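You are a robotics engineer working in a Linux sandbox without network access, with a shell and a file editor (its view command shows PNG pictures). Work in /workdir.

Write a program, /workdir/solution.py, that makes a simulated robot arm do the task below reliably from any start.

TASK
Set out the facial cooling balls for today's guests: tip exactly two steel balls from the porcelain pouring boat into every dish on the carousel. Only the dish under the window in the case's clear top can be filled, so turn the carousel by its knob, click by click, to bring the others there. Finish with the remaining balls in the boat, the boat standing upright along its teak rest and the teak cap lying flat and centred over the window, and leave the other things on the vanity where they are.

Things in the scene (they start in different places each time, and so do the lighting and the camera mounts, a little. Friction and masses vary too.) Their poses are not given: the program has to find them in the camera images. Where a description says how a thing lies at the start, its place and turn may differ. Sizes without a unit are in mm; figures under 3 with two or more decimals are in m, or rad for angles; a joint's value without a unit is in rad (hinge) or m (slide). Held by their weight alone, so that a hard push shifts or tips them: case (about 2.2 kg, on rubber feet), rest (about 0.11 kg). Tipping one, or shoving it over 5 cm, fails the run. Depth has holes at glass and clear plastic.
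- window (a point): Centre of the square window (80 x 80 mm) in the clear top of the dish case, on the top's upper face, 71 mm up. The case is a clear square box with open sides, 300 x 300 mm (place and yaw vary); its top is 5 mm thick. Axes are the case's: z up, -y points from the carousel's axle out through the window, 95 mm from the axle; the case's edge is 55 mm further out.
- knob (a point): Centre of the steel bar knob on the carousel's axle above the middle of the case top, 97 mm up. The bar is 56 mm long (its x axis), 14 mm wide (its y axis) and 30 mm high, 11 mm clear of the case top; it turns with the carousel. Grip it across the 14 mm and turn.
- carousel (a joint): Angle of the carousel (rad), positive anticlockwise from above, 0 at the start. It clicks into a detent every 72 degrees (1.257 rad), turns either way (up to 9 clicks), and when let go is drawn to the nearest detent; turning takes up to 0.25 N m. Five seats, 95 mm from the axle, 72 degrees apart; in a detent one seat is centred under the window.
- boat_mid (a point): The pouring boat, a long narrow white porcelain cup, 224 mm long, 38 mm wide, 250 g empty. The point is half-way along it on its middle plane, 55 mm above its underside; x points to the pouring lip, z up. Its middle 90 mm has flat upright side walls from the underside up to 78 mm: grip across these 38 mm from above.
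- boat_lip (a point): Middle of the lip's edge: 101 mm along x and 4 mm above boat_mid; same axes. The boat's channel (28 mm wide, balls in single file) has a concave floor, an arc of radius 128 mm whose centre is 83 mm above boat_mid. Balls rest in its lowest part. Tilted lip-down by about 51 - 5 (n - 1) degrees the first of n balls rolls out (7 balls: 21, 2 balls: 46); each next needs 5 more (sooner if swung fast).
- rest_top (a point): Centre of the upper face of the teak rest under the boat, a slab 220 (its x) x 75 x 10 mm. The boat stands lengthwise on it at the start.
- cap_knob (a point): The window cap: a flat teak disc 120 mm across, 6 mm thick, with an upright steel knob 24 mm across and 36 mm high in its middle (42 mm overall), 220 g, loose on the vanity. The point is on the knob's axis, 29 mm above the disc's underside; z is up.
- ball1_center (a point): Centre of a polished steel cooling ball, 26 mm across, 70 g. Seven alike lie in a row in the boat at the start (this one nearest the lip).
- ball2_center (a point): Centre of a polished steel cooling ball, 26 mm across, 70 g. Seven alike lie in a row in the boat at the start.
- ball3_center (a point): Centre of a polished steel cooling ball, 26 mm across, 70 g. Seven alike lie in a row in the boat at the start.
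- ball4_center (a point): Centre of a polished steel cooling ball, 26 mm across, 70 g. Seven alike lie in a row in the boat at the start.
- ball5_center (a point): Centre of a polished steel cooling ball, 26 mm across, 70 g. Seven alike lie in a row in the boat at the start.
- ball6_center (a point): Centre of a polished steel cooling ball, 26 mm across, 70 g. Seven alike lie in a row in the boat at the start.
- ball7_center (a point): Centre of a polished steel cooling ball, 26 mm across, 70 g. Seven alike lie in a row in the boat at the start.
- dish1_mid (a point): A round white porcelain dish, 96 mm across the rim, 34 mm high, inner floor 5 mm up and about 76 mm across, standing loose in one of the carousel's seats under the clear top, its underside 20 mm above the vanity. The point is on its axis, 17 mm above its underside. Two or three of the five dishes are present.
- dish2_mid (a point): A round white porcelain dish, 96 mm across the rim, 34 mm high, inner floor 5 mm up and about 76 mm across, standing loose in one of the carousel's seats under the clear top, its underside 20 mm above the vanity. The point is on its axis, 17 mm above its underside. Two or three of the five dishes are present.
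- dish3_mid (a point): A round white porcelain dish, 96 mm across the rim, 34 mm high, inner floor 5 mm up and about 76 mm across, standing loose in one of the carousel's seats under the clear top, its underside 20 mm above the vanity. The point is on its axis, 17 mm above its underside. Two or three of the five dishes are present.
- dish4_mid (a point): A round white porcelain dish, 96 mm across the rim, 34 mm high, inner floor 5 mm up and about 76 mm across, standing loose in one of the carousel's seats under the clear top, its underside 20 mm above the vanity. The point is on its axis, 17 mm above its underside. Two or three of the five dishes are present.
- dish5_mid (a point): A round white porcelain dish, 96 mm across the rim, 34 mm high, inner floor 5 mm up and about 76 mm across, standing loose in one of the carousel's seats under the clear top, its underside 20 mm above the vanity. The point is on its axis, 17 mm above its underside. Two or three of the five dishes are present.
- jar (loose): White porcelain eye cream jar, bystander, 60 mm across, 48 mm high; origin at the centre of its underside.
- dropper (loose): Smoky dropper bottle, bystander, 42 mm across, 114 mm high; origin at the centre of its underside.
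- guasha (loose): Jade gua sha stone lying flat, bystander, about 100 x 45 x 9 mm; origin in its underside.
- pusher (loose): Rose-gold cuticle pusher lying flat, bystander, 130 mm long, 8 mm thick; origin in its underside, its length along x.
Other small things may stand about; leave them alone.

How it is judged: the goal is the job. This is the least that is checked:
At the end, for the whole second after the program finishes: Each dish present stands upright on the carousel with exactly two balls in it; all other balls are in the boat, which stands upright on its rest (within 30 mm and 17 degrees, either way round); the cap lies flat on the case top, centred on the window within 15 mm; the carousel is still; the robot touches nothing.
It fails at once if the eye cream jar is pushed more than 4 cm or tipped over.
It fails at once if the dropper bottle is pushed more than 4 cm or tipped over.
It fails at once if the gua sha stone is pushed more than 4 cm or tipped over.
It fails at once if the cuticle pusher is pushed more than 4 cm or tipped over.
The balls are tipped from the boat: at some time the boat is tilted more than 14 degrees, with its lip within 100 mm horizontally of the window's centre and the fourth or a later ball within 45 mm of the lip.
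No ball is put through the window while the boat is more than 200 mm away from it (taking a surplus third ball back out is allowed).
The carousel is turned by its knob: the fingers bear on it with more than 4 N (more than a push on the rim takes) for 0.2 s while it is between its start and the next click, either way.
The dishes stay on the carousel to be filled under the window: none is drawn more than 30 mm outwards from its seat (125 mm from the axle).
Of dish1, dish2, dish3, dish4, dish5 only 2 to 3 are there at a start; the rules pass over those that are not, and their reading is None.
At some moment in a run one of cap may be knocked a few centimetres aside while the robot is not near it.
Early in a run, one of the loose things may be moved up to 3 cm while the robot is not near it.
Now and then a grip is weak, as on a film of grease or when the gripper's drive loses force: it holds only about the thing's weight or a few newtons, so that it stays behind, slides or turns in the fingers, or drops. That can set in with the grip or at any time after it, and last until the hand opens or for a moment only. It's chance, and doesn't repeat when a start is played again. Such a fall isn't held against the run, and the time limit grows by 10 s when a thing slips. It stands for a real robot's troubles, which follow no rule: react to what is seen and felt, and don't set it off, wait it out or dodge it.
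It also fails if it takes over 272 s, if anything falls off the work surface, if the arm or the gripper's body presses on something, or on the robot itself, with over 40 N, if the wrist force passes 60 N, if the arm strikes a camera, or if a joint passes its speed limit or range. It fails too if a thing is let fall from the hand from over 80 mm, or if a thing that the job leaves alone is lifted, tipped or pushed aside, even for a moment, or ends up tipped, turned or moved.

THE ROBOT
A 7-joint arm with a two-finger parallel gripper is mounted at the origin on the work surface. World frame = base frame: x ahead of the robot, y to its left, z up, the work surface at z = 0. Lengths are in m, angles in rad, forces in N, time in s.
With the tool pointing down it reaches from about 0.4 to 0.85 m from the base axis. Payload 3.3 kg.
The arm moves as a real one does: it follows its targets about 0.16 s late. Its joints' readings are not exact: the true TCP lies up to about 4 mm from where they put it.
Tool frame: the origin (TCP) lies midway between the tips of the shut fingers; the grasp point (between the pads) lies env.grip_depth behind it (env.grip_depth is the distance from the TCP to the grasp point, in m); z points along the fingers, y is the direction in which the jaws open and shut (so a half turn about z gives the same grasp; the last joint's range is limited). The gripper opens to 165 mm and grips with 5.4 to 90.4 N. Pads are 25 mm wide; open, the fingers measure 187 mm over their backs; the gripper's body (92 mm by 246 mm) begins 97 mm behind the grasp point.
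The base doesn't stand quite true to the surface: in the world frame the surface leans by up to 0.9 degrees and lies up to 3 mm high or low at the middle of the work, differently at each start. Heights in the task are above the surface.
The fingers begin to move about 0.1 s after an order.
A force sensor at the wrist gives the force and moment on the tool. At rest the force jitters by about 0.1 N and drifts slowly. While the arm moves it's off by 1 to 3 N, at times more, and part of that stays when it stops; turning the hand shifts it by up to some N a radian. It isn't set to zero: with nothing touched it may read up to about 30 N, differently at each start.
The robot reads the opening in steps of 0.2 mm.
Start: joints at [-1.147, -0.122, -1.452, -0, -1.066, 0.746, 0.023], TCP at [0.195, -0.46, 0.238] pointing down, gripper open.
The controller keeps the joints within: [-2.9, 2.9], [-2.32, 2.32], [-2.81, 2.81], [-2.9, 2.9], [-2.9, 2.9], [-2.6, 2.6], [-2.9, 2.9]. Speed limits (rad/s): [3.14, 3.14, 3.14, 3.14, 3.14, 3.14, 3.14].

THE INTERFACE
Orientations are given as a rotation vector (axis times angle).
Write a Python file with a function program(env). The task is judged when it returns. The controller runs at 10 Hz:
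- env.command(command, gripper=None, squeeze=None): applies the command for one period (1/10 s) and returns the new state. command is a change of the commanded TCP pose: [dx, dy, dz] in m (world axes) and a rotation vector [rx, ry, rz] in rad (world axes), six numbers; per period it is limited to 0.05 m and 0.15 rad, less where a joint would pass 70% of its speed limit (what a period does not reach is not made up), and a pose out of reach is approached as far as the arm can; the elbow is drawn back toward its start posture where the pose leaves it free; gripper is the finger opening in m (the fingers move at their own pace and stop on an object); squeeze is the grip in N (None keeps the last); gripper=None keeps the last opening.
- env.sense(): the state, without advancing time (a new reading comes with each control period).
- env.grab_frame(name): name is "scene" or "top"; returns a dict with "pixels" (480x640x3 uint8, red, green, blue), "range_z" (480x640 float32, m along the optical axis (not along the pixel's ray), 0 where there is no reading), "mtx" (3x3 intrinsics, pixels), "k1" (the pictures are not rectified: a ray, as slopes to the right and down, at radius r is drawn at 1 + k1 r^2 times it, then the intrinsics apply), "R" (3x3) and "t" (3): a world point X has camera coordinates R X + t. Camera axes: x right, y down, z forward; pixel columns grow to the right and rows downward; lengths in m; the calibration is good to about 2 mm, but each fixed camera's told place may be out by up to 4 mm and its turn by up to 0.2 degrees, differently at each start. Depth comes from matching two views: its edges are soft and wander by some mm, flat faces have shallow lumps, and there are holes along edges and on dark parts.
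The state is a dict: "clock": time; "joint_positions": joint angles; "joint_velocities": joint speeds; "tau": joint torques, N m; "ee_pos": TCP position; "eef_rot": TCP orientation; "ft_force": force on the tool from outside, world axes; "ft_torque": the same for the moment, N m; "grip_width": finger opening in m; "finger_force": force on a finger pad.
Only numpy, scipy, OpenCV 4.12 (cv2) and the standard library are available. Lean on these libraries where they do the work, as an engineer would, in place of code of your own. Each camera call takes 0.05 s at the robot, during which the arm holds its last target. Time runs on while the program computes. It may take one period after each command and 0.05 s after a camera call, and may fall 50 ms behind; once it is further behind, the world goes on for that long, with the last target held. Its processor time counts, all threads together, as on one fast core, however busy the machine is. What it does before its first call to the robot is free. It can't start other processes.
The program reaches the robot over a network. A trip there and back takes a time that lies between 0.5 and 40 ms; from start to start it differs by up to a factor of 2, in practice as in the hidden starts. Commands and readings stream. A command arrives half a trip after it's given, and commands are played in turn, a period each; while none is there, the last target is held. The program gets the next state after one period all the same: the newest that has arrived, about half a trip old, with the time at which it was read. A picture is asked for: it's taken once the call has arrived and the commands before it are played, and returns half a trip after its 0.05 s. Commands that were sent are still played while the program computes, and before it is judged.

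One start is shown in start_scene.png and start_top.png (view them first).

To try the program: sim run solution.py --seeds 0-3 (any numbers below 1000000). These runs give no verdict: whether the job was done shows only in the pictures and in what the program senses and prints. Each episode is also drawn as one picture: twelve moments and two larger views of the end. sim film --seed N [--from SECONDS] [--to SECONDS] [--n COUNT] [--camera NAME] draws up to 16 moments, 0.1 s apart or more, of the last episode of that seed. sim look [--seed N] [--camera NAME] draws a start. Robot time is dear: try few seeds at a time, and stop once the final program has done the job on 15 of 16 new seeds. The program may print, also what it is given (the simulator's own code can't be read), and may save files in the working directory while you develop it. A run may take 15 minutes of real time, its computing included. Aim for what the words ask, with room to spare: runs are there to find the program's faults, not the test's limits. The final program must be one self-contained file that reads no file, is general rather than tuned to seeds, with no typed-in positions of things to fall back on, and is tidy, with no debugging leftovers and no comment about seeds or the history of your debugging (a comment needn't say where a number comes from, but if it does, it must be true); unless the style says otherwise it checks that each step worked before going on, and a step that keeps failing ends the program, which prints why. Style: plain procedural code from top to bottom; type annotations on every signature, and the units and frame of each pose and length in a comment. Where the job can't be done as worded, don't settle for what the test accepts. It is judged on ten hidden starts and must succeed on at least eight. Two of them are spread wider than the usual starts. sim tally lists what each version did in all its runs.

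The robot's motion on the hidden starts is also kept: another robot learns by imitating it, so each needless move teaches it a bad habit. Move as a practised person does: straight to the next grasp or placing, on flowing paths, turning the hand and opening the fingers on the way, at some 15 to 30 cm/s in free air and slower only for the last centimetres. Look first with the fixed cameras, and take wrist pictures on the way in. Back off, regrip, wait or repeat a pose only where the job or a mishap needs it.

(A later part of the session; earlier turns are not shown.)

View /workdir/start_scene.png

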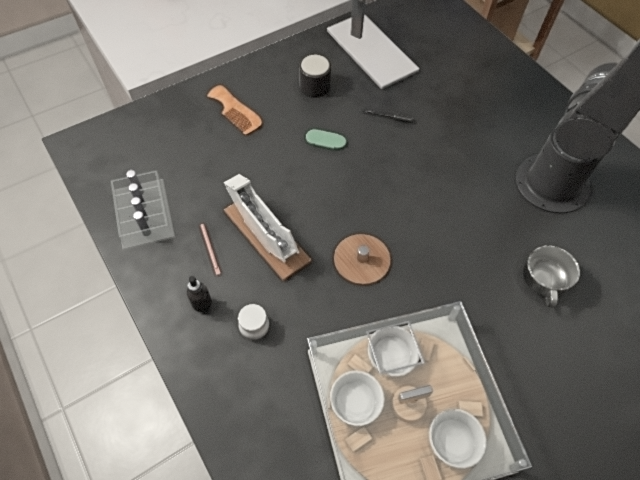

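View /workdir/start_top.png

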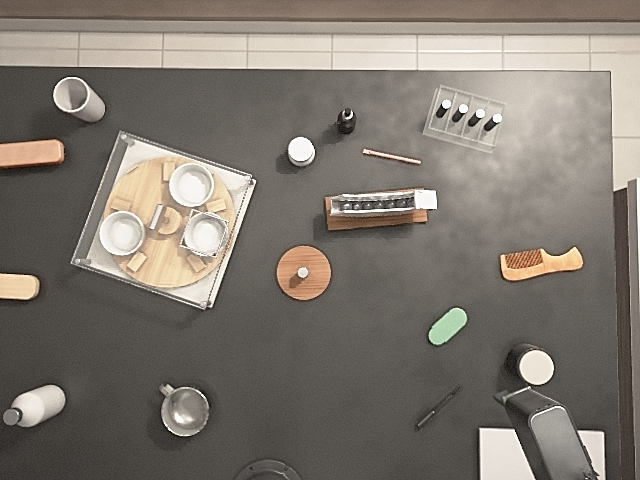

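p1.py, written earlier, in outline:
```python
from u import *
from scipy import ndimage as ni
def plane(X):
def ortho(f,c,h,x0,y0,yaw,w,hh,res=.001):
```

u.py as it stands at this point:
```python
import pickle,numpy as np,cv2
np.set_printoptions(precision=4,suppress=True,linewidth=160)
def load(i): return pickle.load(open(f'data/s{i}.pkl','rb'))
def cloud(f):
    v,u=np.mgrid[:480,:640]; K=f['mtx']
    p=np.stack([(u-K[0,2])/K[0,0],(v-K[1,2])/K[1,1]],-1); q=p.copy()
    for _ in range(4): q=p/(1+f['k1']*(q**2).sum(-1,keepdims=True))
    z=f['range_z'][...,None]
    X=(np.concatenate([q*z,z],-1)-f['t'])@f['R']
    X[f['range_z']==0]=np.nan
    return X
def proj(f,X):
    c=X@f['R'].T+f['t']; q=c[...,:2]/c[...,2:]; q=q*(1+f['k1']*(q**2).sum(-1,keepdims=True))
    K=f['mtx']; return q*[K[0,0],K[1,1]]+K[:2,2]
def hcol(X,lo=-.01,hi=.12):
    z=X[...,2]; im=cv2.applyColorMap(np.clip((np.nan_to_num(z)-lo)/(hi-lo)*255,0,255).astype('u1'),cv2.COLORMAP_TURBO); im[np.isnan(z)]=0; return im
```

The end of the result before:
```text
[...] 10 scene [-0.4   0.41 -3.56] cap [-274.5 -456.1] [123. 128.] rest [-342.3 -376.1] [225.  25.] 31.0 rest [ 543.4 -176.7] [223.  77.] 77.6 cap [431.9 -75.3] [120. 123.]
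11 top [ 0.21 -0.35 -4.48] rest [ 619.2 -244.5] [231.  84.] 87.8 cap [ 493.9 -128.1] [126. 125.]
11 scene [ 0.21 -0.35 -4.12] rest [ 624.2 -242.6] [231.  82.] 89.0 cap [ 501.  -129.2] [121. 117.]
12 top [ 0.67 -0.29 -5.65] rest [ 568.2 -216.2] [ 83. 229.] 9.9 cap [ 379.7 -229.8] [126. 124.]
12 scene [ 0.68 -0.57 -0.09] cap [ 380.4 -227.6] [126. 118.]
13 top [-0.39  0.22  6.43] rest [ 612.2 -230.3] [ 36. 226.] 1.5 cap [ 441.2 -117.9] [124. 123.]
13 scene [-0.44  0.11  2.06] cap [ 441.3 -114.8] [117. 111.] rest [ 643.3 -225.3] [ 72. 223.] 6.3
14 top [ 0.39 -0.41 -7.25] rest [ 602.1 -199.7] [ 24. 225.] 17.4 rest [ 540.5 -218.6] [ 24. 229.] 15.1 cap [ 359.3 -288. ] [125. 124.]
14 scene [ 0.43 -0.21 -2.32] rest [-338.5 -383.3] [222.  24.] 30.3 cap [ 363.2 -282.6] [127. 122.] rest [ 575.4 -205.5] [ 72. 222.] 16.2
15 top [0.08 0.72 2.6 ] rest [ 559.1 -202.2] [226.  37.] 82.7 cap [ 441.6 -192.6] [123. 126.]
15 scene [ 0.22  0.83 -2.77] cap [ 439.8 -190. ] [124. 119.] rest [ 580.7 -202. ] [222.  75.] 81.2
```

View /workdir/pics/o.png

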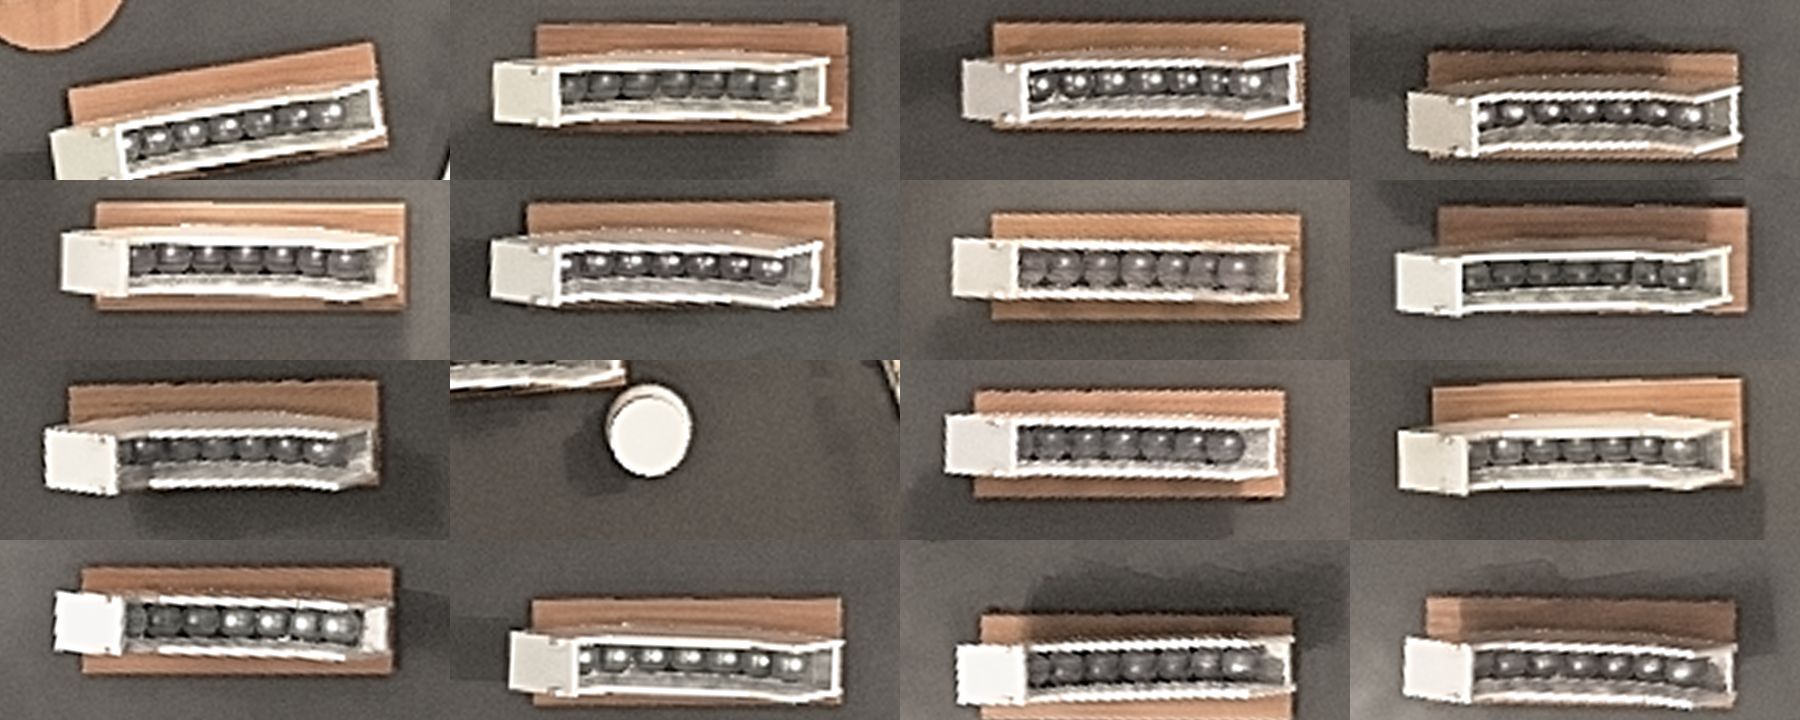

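```bash
cd /workdir; cat > p2.py <<'E'
from p1 import *
side=np.zeros((2,600,1200),'f4'); plan=np.zeros((2,400,1200),'f4'); ims=[]
for i in range(16):
    d=load(i); res=[]
    for j,n in enumerate(('top','scene')):
        f=d[n][0]; X=cloud(f); c=plane(X); H=X[...,2]-X[...,:2]@c[:2]-c[2]
        m=cv2.morphologyEx((H>.045).astype('u1'),cv2.MORPH_CLOSE,np.ones((3,3)))
        L,N=ni.label(m)
        for k in range(1,N+1):
            s=(L==k)&(H>.045)
            if s.sum()<500: continue
            P=X[s]; h=H[s]; mu=P[:,:2].mean(0); e=np.linalg.svd(P[:,:2]-mu,full_matrices=False)[2][0]
            a=(P[:,:2]-mu)@e
            if h[a>0].mean()>h[a<0].mean(): e=-e;a=-a
            nn=np.array([-e[1],e[0]]); b=(P[:,:2]-mu)@nn
            A=np.percentile(a,[1,99]);B=np.percentile(b,[3,97])
            if .19<A[1]-A[0]<.25 and B[1]-B[0]<.06 and h.max()<.15:
                mid=mu+e*(A.mean()+.011)+nn*B.mean(); a-=A.mean()+.011; b-=B.mean()
                res.append((mid,np.degrees(np.arctan2(e[1],e[0])),A[1]-A[0],B[1]-B[0]))
                np.add.at(side[j],(np.clip(599-(h*4000).astype(int),0,599),(600+a*4000).astype(int)),1)
                np.add.at(plan[j],((200+b*4000).astype(int),(600+a*4000).astype(int)),1)
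                if n=='scene' and i in(14,6):
                    v,u=np.mgrid[:500,:1200]; x=(u-600)/4000; z=(480-v)/4000
                    W=mid+x[...,None]*e-nn*.019
                    ims.append(cv2.remap(f['pixels'],proj(f,np.dstack([W,W@c[:2]+c[2]+z])).astype('f4'),None,cv2.INTER_CUBIC)[...,::-1])
    print(i,*['%s %.1f %.3f %.3f |'%r for r in res])
im=np.clip(np.vstack([cv2.blur(side[0],(3,3)),cv2.blur(side[1],(3,3)),cv2.blur(plan[0],(3,3))])*250,0,255).astype('u1')
im[:, ::200]=128; im[599::-80]=100;im[1199:600:-80]=100
o=np.zeros((1600,1200,3),'u1'); o[:1000]=np.vstack(ims); o[:1000,::200]=255; o[480::-80]=128
cv2.imwrite('pics/o.png',np.hstack([cv2.cvtColor(im,cv2.COLOR_GRAY2BGR),o]))
E
python3 p2.py
```

View /workdir/pics/o.png

```text
0 [ 0.5742 -0.139 ] 95.2 0.215 0.041 | [ 0.562  -0.1472] 96.2 0.221 0.047 |
1 [ 0.5863 -0.2825] 90.8 0.212 0.040 | [ 0.5876 -0.2912] 89.8 0.203 0.044 |
2 [ 0.5546 -0.3503] 79.2 0.215 0.040 | [ 0.5477 -0.3383] 80.1 0.190 0.039 |
3 [ 0.6444 -0.2252] 74.8 0.212 0.041 | [ 0.6416 -0.2267] 76.3 0.213 0.038 |
4 [ 0.5884 -0.3249] 87.8 0.215 0.037 | [ 0.5869 -0.3281] 89.9 0.212 0.042 |
5 [ 0.6338 -0.1502] 94.2 0.217 0.044 | [ 0.635 -0.156] 95.9 0.210 0.043 |
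6 [ 0.5636 -0.3312] 102.7 0.218 0.037 | [ 0.5668 -0.3297] 101.5 0.212 0.047 |
7 [ 0.5965 -0.3142] 90.0 0.216 0.041 | [ 0.5916 -0.3212] 90.6 0.218 0.043 |
8 [ 0.6726 -0.1138] 79.3 0.213 0.040 | [ 0.6717 -0.1193] 80.5 0.217 0.040 |
9 [ 0.5961 -0.2373] 85.1 0.220 0.041 | [ 0.586  -0.2424] 83.3 0.216 0.041 |
10 [ 0.5387 -0.1806] 77.7 0.218 0.040 | [ 0.5355 -0.1837] 77.2 0.212 0.041 |
11 [ 0.624  -0.2406] 88.6 0.211 0.043 | [ 0.6246 -0.242 ] 87.4 0.206 0.042 |
12 [ 0.5652 -0.2082] 98.5 0.215 0.039 | [ 0.564  -0.2121] 98.9 0.215 0.045 |
13 [ 0.6384 -0.2226] 88.8 0.214 0.040 | [ 0.6303 -0.2259] 89.7 0.210 0.043 |
14 [ 0.5661 -0.204 ] 106.9 0.210 0.042 | [ 0.5651 -0.2056] 107.6 0.214 0.048 |
15 [ 0.5893 -0.2   ] 81.8 0.213 0.039 | [ 0.5852 -0.2045] 80.0 0.213 0.041 |
```

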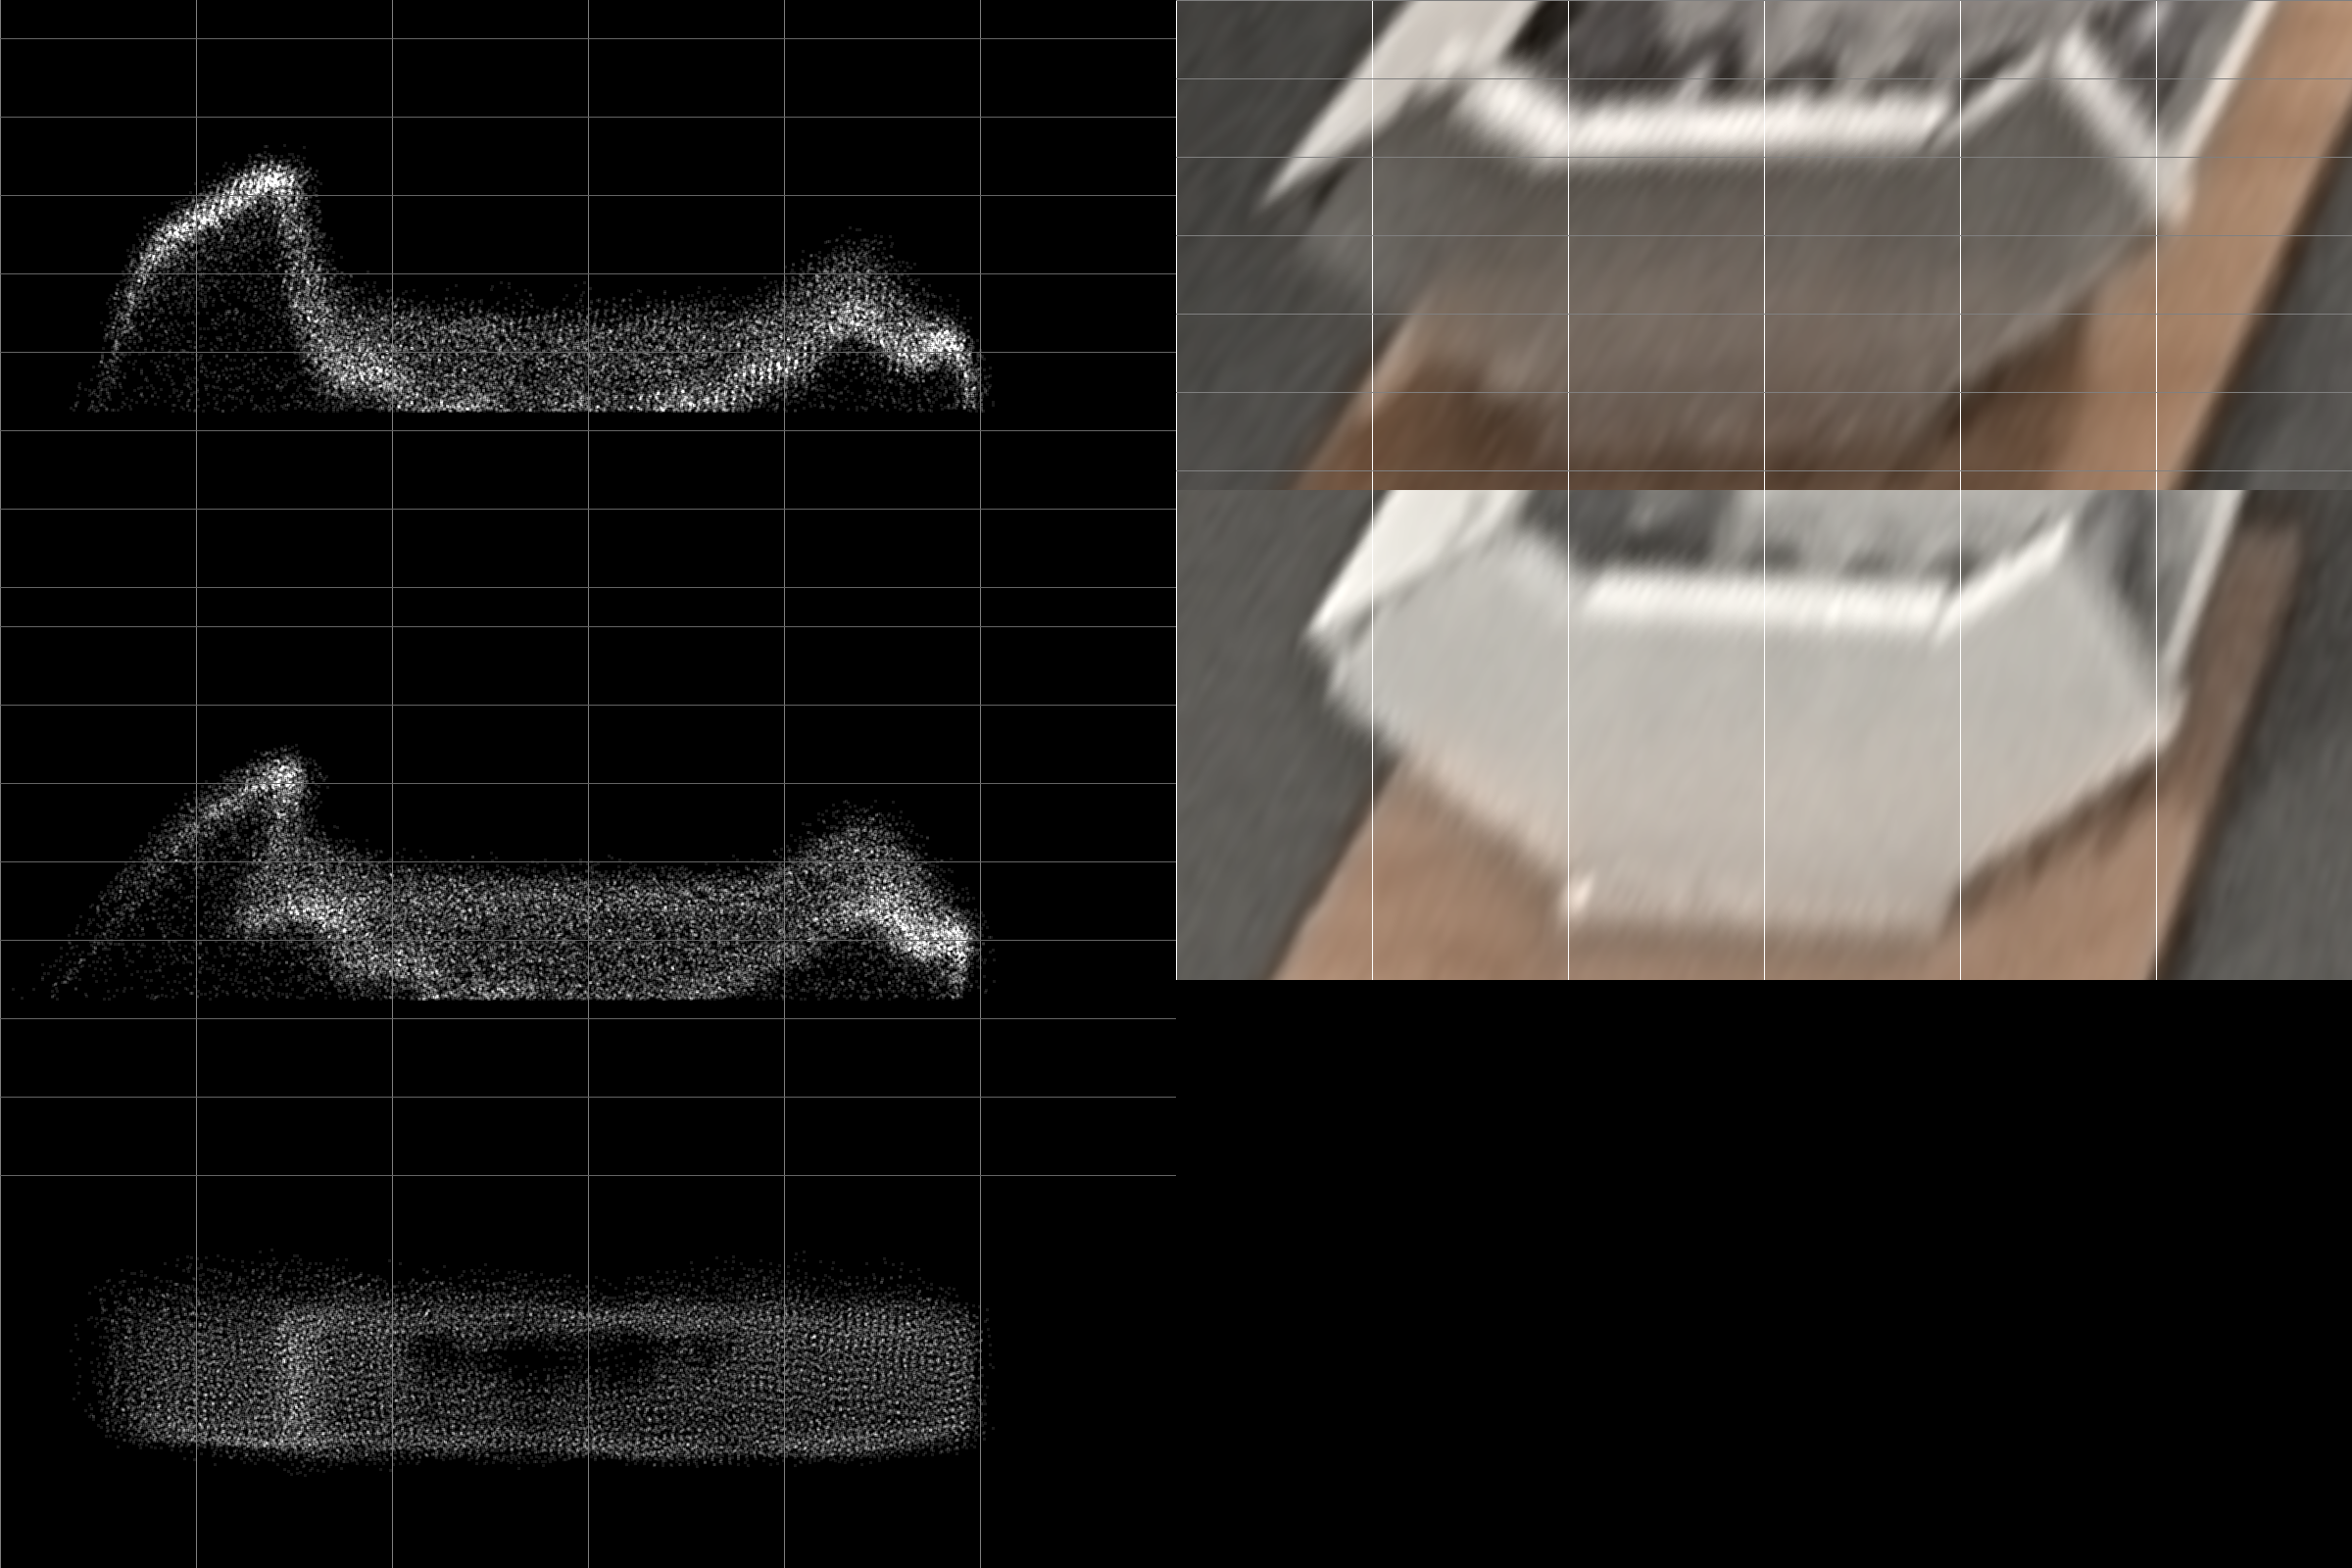

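```bash
cd /workdir; cat > a_head.py <<'E'
"""Tip two steel balls into every dish on the carousel, put the boat back and cap the window.

Units: m, rad, N, s. Unless a comment says otherwise, everything is given in the table frame: the
robot's base frame tilted and raised onto the vanity, so that z is the height above the vanity.
A spot is [x, y, heading] of a thing, the heading being that of its x axis, anticlockwise from above.
A pose is [x, y, z, heading, lean] of the hand: the grasp point, the heading of the tool's x axis,
and the lean about the jaw axis (0: fingers straight down; positive: wrist ahead along the heading).
"""
from dataclasses import dataclass, field
from typing import Any, Callable, NamedTuple

import cv2
import numpy as np
from scipy import ndimage
from scipy.spatial.transform import Rotation

Array = np.ndarray
cv2.setNumThreads(1)

PERIOD = 0.1                    # s, control period
CAMERAS = ("top", "scene")
CELL = 0.002                    # m, cell of the maps of the vanity
MAP_XY = np.dstack(np.meshgrid(np.arange(0.15, 0.95, CELL), np.arange(-0.65, 0.65, CELL)))  # m, the arm's reach

CASE_TOP = 0.071                # m above the vanity
SEAT_RADIUS = 0.095             # m from the axle, also to the window's centre
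SEATS = 5
CLICK = 2 * np.pi / SEATS       # rad
KNOB_Z = 0.097                  # m above the vanity
KNOB_SIZE = np.array([0.056, 0.014, 0.030])     # m, knob frame
CAP_RADIUS = 0.060              # m
CAP_THICKNESS = 0.006           # m
REST_TOP = 0.010                # m above the vanity
E
cat > b_see.py <<'E'


# ---------------------------------------------------------------- seeing

class Camera(NamedTuple):
    """A fixed camera, placed in the table frame."""
    name: str
    mtx: Array          # intrinsics, pixels
    k1: float
    rot: Array          # table axes -> camera axes
    eye: Array          # m, the camera's place
    rays: Array         # per pixel: m travelled along the table axes per m of depth


class View(NamedTuple):
    """One picture."""
    camera: Camera
    rgb: Array
    depth: Array        # m along the optical axis, 0 in holes
    height: Array       # m above the vanity, NaN in holes


def unit(heading: float) -> Array:
    """Horizontal unit vector [x, y] of a heading (rad)."""
    return np.array([np.cos(heading), np.sin(heading)])


def wrap(angle: float, period: float = 2 * np.pi) -> float:
    """The equivalent of an angle (rad) that is nearest to 0."""
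    return (angle + period / 2) % period - period / 2


def level_camera(name: str, frame: dict) -> tuple[Camera, Array]:
    """Place a camera over the vanity it sees; also the plane z = a x + b y + c (m, base frame) as [a, b, c]."""
    rows, cols = frame["range_z"].shape
    mtx = np.asarray(frame["mtx"], float)
    drawn = ((np.dstack(np.meshgrid(np.arange(cols), np.arange(rows))) - mtx[:2, 2]) / mtx[0, 0]).astype("f4")
    radius2 = drawn[..., :1] ** 2 + drawn[..., 1:] ** 2
    slopes = drawn / (1 + frame["k1"] * radius2 / (1 + frame["k1"] * radius2) ** 2)
    rays = np.dstack([slopes, np.ones((rows, cols), "f4")])
    points = ((rays[::5, ::5] * frame["range_z"][::5, ::5, None] - frame["t"]) @ frame["R"]).reshape(-1, 3)
    reach = np.hypot(points[:, 0], points[:, 1])
    points = points[(points[:, 0] > 0.15) & (reach < 0.85) & (np.abs(points[:, 2]) < 0.03)]
    design, plane = np.c_[points[:, :2], np.ones(len(points))], np.zeros(3)
    for band in (0.03, 0.012, 0.007, 0.006):
        near = np.abs(design @ plane - points[:, 2]) < band
        plane = np.linalg.lstsq(design[near], points[near, 2], rcond=None)[0]
    tilt = table_tilt(plane).as_matrix()
    rot = frame["R"] @ tilt
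    eye = (-frame["R"].T @ frame["t"] - [0, 0, plane[2]]) @ tilt
    return Camera(name, mtx, frame["k1"], rot, eye, cv2.transform(rays, rot.T)), plane


def table_tilt(plane: Array) -> Rotation:
    """Table axes -> base axes, for the plane z = a x + b y + c (m, base frame)."""
    return Rotation.from_rotvec([plane[1], -plane[0], 0])


def make_view(camera: Camera, frame: dict) -> View:
    """Add the heights to a camera's frame."""
    depth = frame["range_z"]
    height = np.where(depth > 0, np.float32(camera.eye[2]) + depth * camera.rays[..., 2], np.float32("nan"))
    return View(camera, frame["pixels"], depth, height)


def project(camera: Camera, points: Array) -> Array:
    """Pixels [column, row] of points (m)."""
    local = ((points - camera.eye) @ camera.rot.T).astype("f4")
    slopes = local[..., :2] / local[..., 2:]
    slopes *= 1 + camera.k1 * (slopes[..., :1] ** 2 + slopes[..., 1:] ** 2)
    return (slopes * camera.mtx[0, 0] + camera.mtx[:2, 2]).astype("f4")


def on_level(camera: Camera, mask: Array, z: float) -> Array:
    """Points [x, y] (m) where the rays of the masked pixels meet the level z (m)."""
    rays = camera.rays[mask]
    return camera.eye[:2] + rays[:, :2] * (z - camera.eye[2]) / rays[:, 2:]


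def points_of(view: View, mask: Array) -> Array:
    """Measured points (m) of the masked pixels."""
    mask = mask & (view.depth > 0)
    return view.camera.eye + view.camera.rays[mask] * view.depth[mask][:, None]


def sample(camera: Camera, image: Array, xy: Array, z: float) -> Array:
    """An image's values at a grid of points xy (m) on the level z (m)."""
    pixels = project(camera, np.dstack([xy, np.full(xy.shape[:2], z)]))
    return cv2.remap(image, pixels, None, cv2.INTER_LINEAR)


def patch(centre: Array, radius: float, step: float = CELL) -> tuple[Array, Array]:
    """A square grid of points [x, y] (m) about a centre, and their distances (m) from it."""
    offsets = np.dstack(np.meshgrid(*[np.arange(-radius, radius + step / 2, step)] * 2))
    return centre + offsets, np.linalg.norm(offsets, axis=2)


def blobs(mask: Array, least: int, most: int) -> list[Array]:
    """Masks of the connected regions with a pixel count between two bounds."""
    _, labels, stats, _ = cv2.connectedComponentsWithStats(mask.astype("u1"), connectivity=4)
    return [labels == k for k, area in enumerate(stats[:, cv2.CC_STAT_AREA]) if k and least <= area <= most]


def redness(rgb: Array) -> Array:
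    """Per pixel: about 0 on grey and white, over 0.1 on wood, whatever the brightness."""
    red, _, blue = cv2.split(rgb.astype("f4"))
    return (red - blue) / (red + blue + 20)


def find_case(view: View) -> tuple[Array, float] | None:
    """The case's spot (axle; heading from the window to the axle) and the knob bar's heading.

    The clear top is a hole in the depth picture, in which the window and the knob are islands.
    """
    solid = cv2.medianBlur((view.depth > 0).astype("u1"), 3)
    solid = cv2.morphologyEx(solid, cv2.MORPH_OPEN, np.ones((3, 3)))
    windows, knobs = [], []
    for island in blobs(solid, 120, 4000):
        island = cv2.morphologyEx(island.astype("u1"), cv2.MORPH_CLOSE, np.ones((5, 5))) > 0
        centre, sides, _ = cv2.minAreaRect(on_level(view.camera, island, CASE_TOP - 0.001).astype("f4"))
        if 0.074 < min(sides) and max(sides) < 0.094:
            windows.append(np.array(centre))
        elif 0.045 < max(sides) < 0.08 and abs(np.nanmedian(view.height[island]) - KNOB_Z) < 0.025:
            knobs.append(island)
    for knob in knobs:
        axle, bar = fit_knob(view.camera, knob)
        for window in windows:
            inward = axle - window
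            if abs(np.linalg.norm(inward) - SEAT_RADIUS) < 0.006:
                return np.r_[axle, np.arctan2(inward[1], inward[0])], bar
    return None


def fit_knob(camera: Camera, island: Array) -> tuple[Array, float]:
    """The axle [x, y] (m) and the bar's heading (rad, modulo pi) from the bar's silhouette."""
    outline = on_level(camera, island, KNOB_Z)
    axle = outline.mean(axis=0)
    # Seen aslant, the bar's footprint is smeared along the line of sight; that spread is taken off.
    smear = (axle - camera.eye[:2]) / (camera.eye[2] - KNOB_Z) * KNOB_SIZE[2]
    spread = np.cov(outline.T) - np.outer(smear, smear) / 12
    return axle, 0.5 * np.arctan2(2 * spread[0, 1], spread[0, 0] - spread[1, 1])


def seat_xy(case: Array, seat: int) -> Array:
    """Centre [x, y] (m) of a seat, counted anticlockwise from the one under the window."""
    return case[:2] - SEAT_RADIUS * unit(case[2] + seat * CLICK)


def seat_redness(view: View, case: Array) -> Array:
    """Per seat, the colour of the place where a dish would show."""
    colours = []
    for seat in range(SEATS):
        grid, distance = patch(seat_xy(case, seat), 0.034)
        colours.append(np.median(redness(sample(view.camera, view.rgb, grid, 0.045))[distance < 0.034]))
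    return np.array(colours)


def find_boat(view: View) -> Array | None:
    """The spot of boat_mid, heading to the lip, if the boat is in full view and upright."""
    tall = (view.height > 0.045) & (view.height < 0.145)
    for blob in blobs(cv2.morphologyEx(tall.astype("u1"), cv2.MORPH_CLOSE, np.ones((3, 3))), 700, 6000):
        points = points_of(view, blob & tall)
        centre = points[:, :2].mean(axis=0)
        along = np.linalg.eigh(np.cov(points[:, :2].T))[1][:, 1]
        if np.dot((points[:, :2] - centre) @ along, points[:, 2]) > 0:     # the hooded tail is the higher end
            along = -along
        across = np.array([-along[1], along[0]])
        ends = np.percentile((points[:, :2] - centre) @ along, [1, 99])
        sides = np.percentile((points[:, :2] - centre) @ across, [3, 97])
        if 0.2 < np.ptp(ends) < 0.235 and 0.028 < np.ptp(sides) < 0.055:
            mid = centre + (ends.mean() + 0.007) * along + sides.mean() * across
            return np.r_[mid, np.arctan2(along[1], along[0])]
    return None


def find_cap(view: View, base: float) -> Array | None:
    """The cap's centre [x, y] (m), if it lies flat on the level base (m)."""
    top = base + CAP_THICKNESS
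    colour = redness(view.rgb)
    teak = ((colour > 0.13) & (np.abs(view.height - top) < 0.018)).astype("f4")
    _, distance = patch(np.zeros(2), CAP_RADIUS + 0.014, 2 * CELL)
    inside = (distance > 0.02) & (distance < CAP_RADIUS - 0.003)
    outside = (distance > CAP_RADIUS + 0.004) & (distance < CAP_RADIUS + 0.014)
    coarse = MAP_XY[::2, ::2]
    score = cv2.filter2D(sample(view.camera, teak, coarse, top), -1, inside / inside.sum() - outside / outside.sum())
    if score.max() < 0.6:
        return None
    centre = coarse[np.unravel_index(score.argmax(), score.shape)]
    # Refine by a circle through the strongest colour edge along each of many spokes.
    spokes = np.array([unit(angle) for angle in np.linspace(0, 2 * np.pi, 72, endpoint=False)])
    radii = CAP_RADIUS + np.arange(-0.01, 0.0101, 0.0005)
    profiles = sample(view.camera, colour, centre + spokes[:, None] * radii[:, None], top)
    edges = radii[ndimage.gaussian_filter1d(profiles, 3, order=1, mode="nearest").argmin(axis=1)]
    design, good = np.c_[spokes, np.ones(len(spokes))], np.ones(len(spokes), bool)
    for band in (0.005, 0.003, 0.002, 0.002):
        fit = np.linalg.lstsq(design[good], edges[good], rcond=None)[0]
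        good = np.abs(design @ fit - edges) < band
    return centre + fit[:2] if good.mean() > 0.4 else centre
E
cat > t1.py <<'E'
import time,pickle
exec(open('a_head.py').read()+open('b_see.py').read())
np.set_printoptions(precision=3,suppress=True,linewidth=200)
for i in range(16):
    d=pickle.load(open(f'data/s{i}.pkl','rb'))
    for n in CAMERAS:
        T=[time.process_time()]
        cam,pl=level_camera(n,d[n][0]);T+=[time.process_time()]; v=make_view(cam,d[n][0])
        c=find_case(v);T+=[time.process_time()]; b=find_boat(v);T+=[time.process_time()]; k=find_cap(v,0);T+=[time.process_time()]
        S=[1000,1000,57.3]
        print(i,n[0],None if c is None else (f"{(c[0]*S).round(1)} bar {57.3*wrap(c[1]-c[0][2]-np.pi/2,np.pi):.1f} {seat_redness(v,c[0])}"),None if b is None else (b*S).round(1),None if k is None else (k*1000).round(1))
print(np.diff(T))
E
OMP_NUM_THREADS=1 python3 t1.py
```

```text
0 t [582.4 185.8  67.5] bar 0.2 [0.152 0.099 0.016 0.012 0.073] [ 574.6 -142.3   95.3] [ 456.8 -267.1]
0 s [573.5 185.4  67.3] bar 2.3 [0.139 0.102 0.019 0.018 0.103] [ 562.3 -150.5   96.2] [ 447.  -269.7]
1 t [569.  234.2 110.2] bar 3.0 [0.178 0.029 0.138 0.016 0.104] [ 585.6 -286.3   90.7] [ 403.9 -136.7]
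1 s [571.4 228.8 110.4] bar -0.1 [0.151 0.024 0.127 0.023 0.117] [ 586.8 -295.1   89.8] [ 408.2 -141.1]
2 t [561.2 188.2  71.2] bar -0.3 [0.196 0.016 0.008 0.11  0.118] [ 554.1 -353.6   79.2] [ 431.9 -289.7]
2 s [555.3 191.9  70.7] bar 0.9 [0.163 0.019 0.02  0.129 0.13 ] None [ 425.7 -285.4]
3 t [545.6 180.8  94.4] bar 0.2 [0.04  0.089 0.02  0.104 0.033] [ 644.3 -228.9   74.9] [ 513.4 -180.5]
3 s [544.6 183.7  93.6] bar 1.3 [0.037 0.124 0.033 0.127 0.033] [ 641.6 -230.4   76.4] [ 513.5 -178.8]
4 t [595.3 199.   70.5] bar -0.4 [0.038 0.022 0.129 0.034 0.127] [ 587.6 -329.    87.8] [ 442.8 -297. ]
4 s [595.7 202.2  70.2] bar 2.8 [0.023 0.021 0.107 0.021 0.1  ] [ 586.1 -332.2   89.9] [ 446.2 -293.6]
5 t [587.7 215.7  80.1] bar -0.0 [0.125 0.014 0.099 0.008 0.082] [ 634.  -153.3   94.2] [ 436.6 -333.4]
5 s [588.9 218.4  80.1] bar 1.1 [0.126 0.018 0.105 0.018 0.109] [ 635.3 -159.3   95.9] [ 440. -335.]
6 t [570.8 187.7  84.1] bar 0.3 [0.068 0.139 0.152 0.028 0.038] [ 564.  -335.2  102.7] [462.8 -72.4]
6 s [575.4 191.2  83.8] bar 3.0 [0.036 0.113 0.123 0.031 0.03 ] [ 567.  -333.6  101.5] [467.9 -69.8]
7 t [575.7 220.6  77.4] bar 1.2 [0.029 0.018 0.094 0.115 0.027] [ 597.1 -317.6   90.1] [ 432.6 -174.3]
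7 s [575.1 225.1  77.4] bar 0.8 [0.03  0.027 0.122 0.125 0.027] [ 592.  -324.5   90.6] [ 431.3 -170.5]
8 t [560.7 227.  103.2] bar 2.0 [0.051 0.05  0.17  0.174 0.048] [ 671.6 -117.8   79.3] [ 441.3 -203.8]
8 s [564.  228.5 103. ] bar 0.8 [0.016 0.015 0.114 0.114 0.015] [ 670.8 -123.5   80.5] None
9 t [598.6 189.  102.9] bar 0.9 [0.204 0.024 0.162 0.016 0.016] [ 595.1 -241.6   85.1] [ 464.1 -136.2]
9 s [590.5 190.4 102.1] bar 3.5 [0.153 0.017 0.126 0.016 0.016] [ 585.  -246.5   83.3] [ 456.9 -134.3]
10 t [599.6 181.3  73.3] bar 1.0 [0.159 0.134 0.014 0.01  0.01 ] [ 537.3 -184.    77.7] [428.1 -78.3]
10 s [598.9 184.2  73.6] bar 2.2 [0.145 0.119 0.011 0.011 0.012] [ 534.2 -187.1   77.2] [427.8 -77.3]
11 t [543.  198.8  68.4] bar 0.5 [0.147 0.031 0.037 0.14  0.022] [ 624.1 -245.    88.6] [ 493.6 -128.9]
11 s [545.9 198.4  68. ] bar 1.7 [0.144 0.021 0.021 0.126 0.021] [ 624.7 -246.4   87.5] [ 496.8 -129.1]
12 t [557.  230.   75.5] bar -0.2 [0.035 0.161 0.028 0.16  0.033] [ 566.5 -212.5   98.6] [ 379.2 -230. ]
12 s [557.8 227.1  75.3] bar 0.9 [0.016 0.117 0.015 0.12  0.015] [ 565.5 -216.6   99. ] [ 381.6 -230.5]
13 t [594.1 220.   78.9] bar 0.9 [0.016 0.012 0.123 0.    0.092] [ 637.9 -226.4   88.8] [ 440.6 -117.5]
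13 s [590.9 222.   78.9] bar 1.2 [0.008 0.008 0.118 0.008 0.113] [ 629.9 -229.7   89.6] [ 437.2 -117.4]
14 t [588.2 195.8 106.6] bar 2.1 [0.024 0.139 0.014 0.15  0.153] [ 567.7 -208.4  106.9] [ 359.5 -288.5]
14 s [589.3 195.1 106. ] bar 2.1 [0.025 0.117 0.024 0.118 0.119] [ 566.9 -209.6  107.6] [ 363.1 -285.8]
15 t [580.1 219.2  69. ] bar -0.6 [0.192 0.027 0.036 0.161 0.151] [ 588.9 -203.2   81.8] [ 441.  -192.7]
15 s [581.5 220.7  68.9] bar 1.3 [0.148 0.02  0.02  0.111 0.109] [ 584.7 -207.6   80. ] [ 440.8 -193.1]
[0.013 0.009 0.006 0.011]
```

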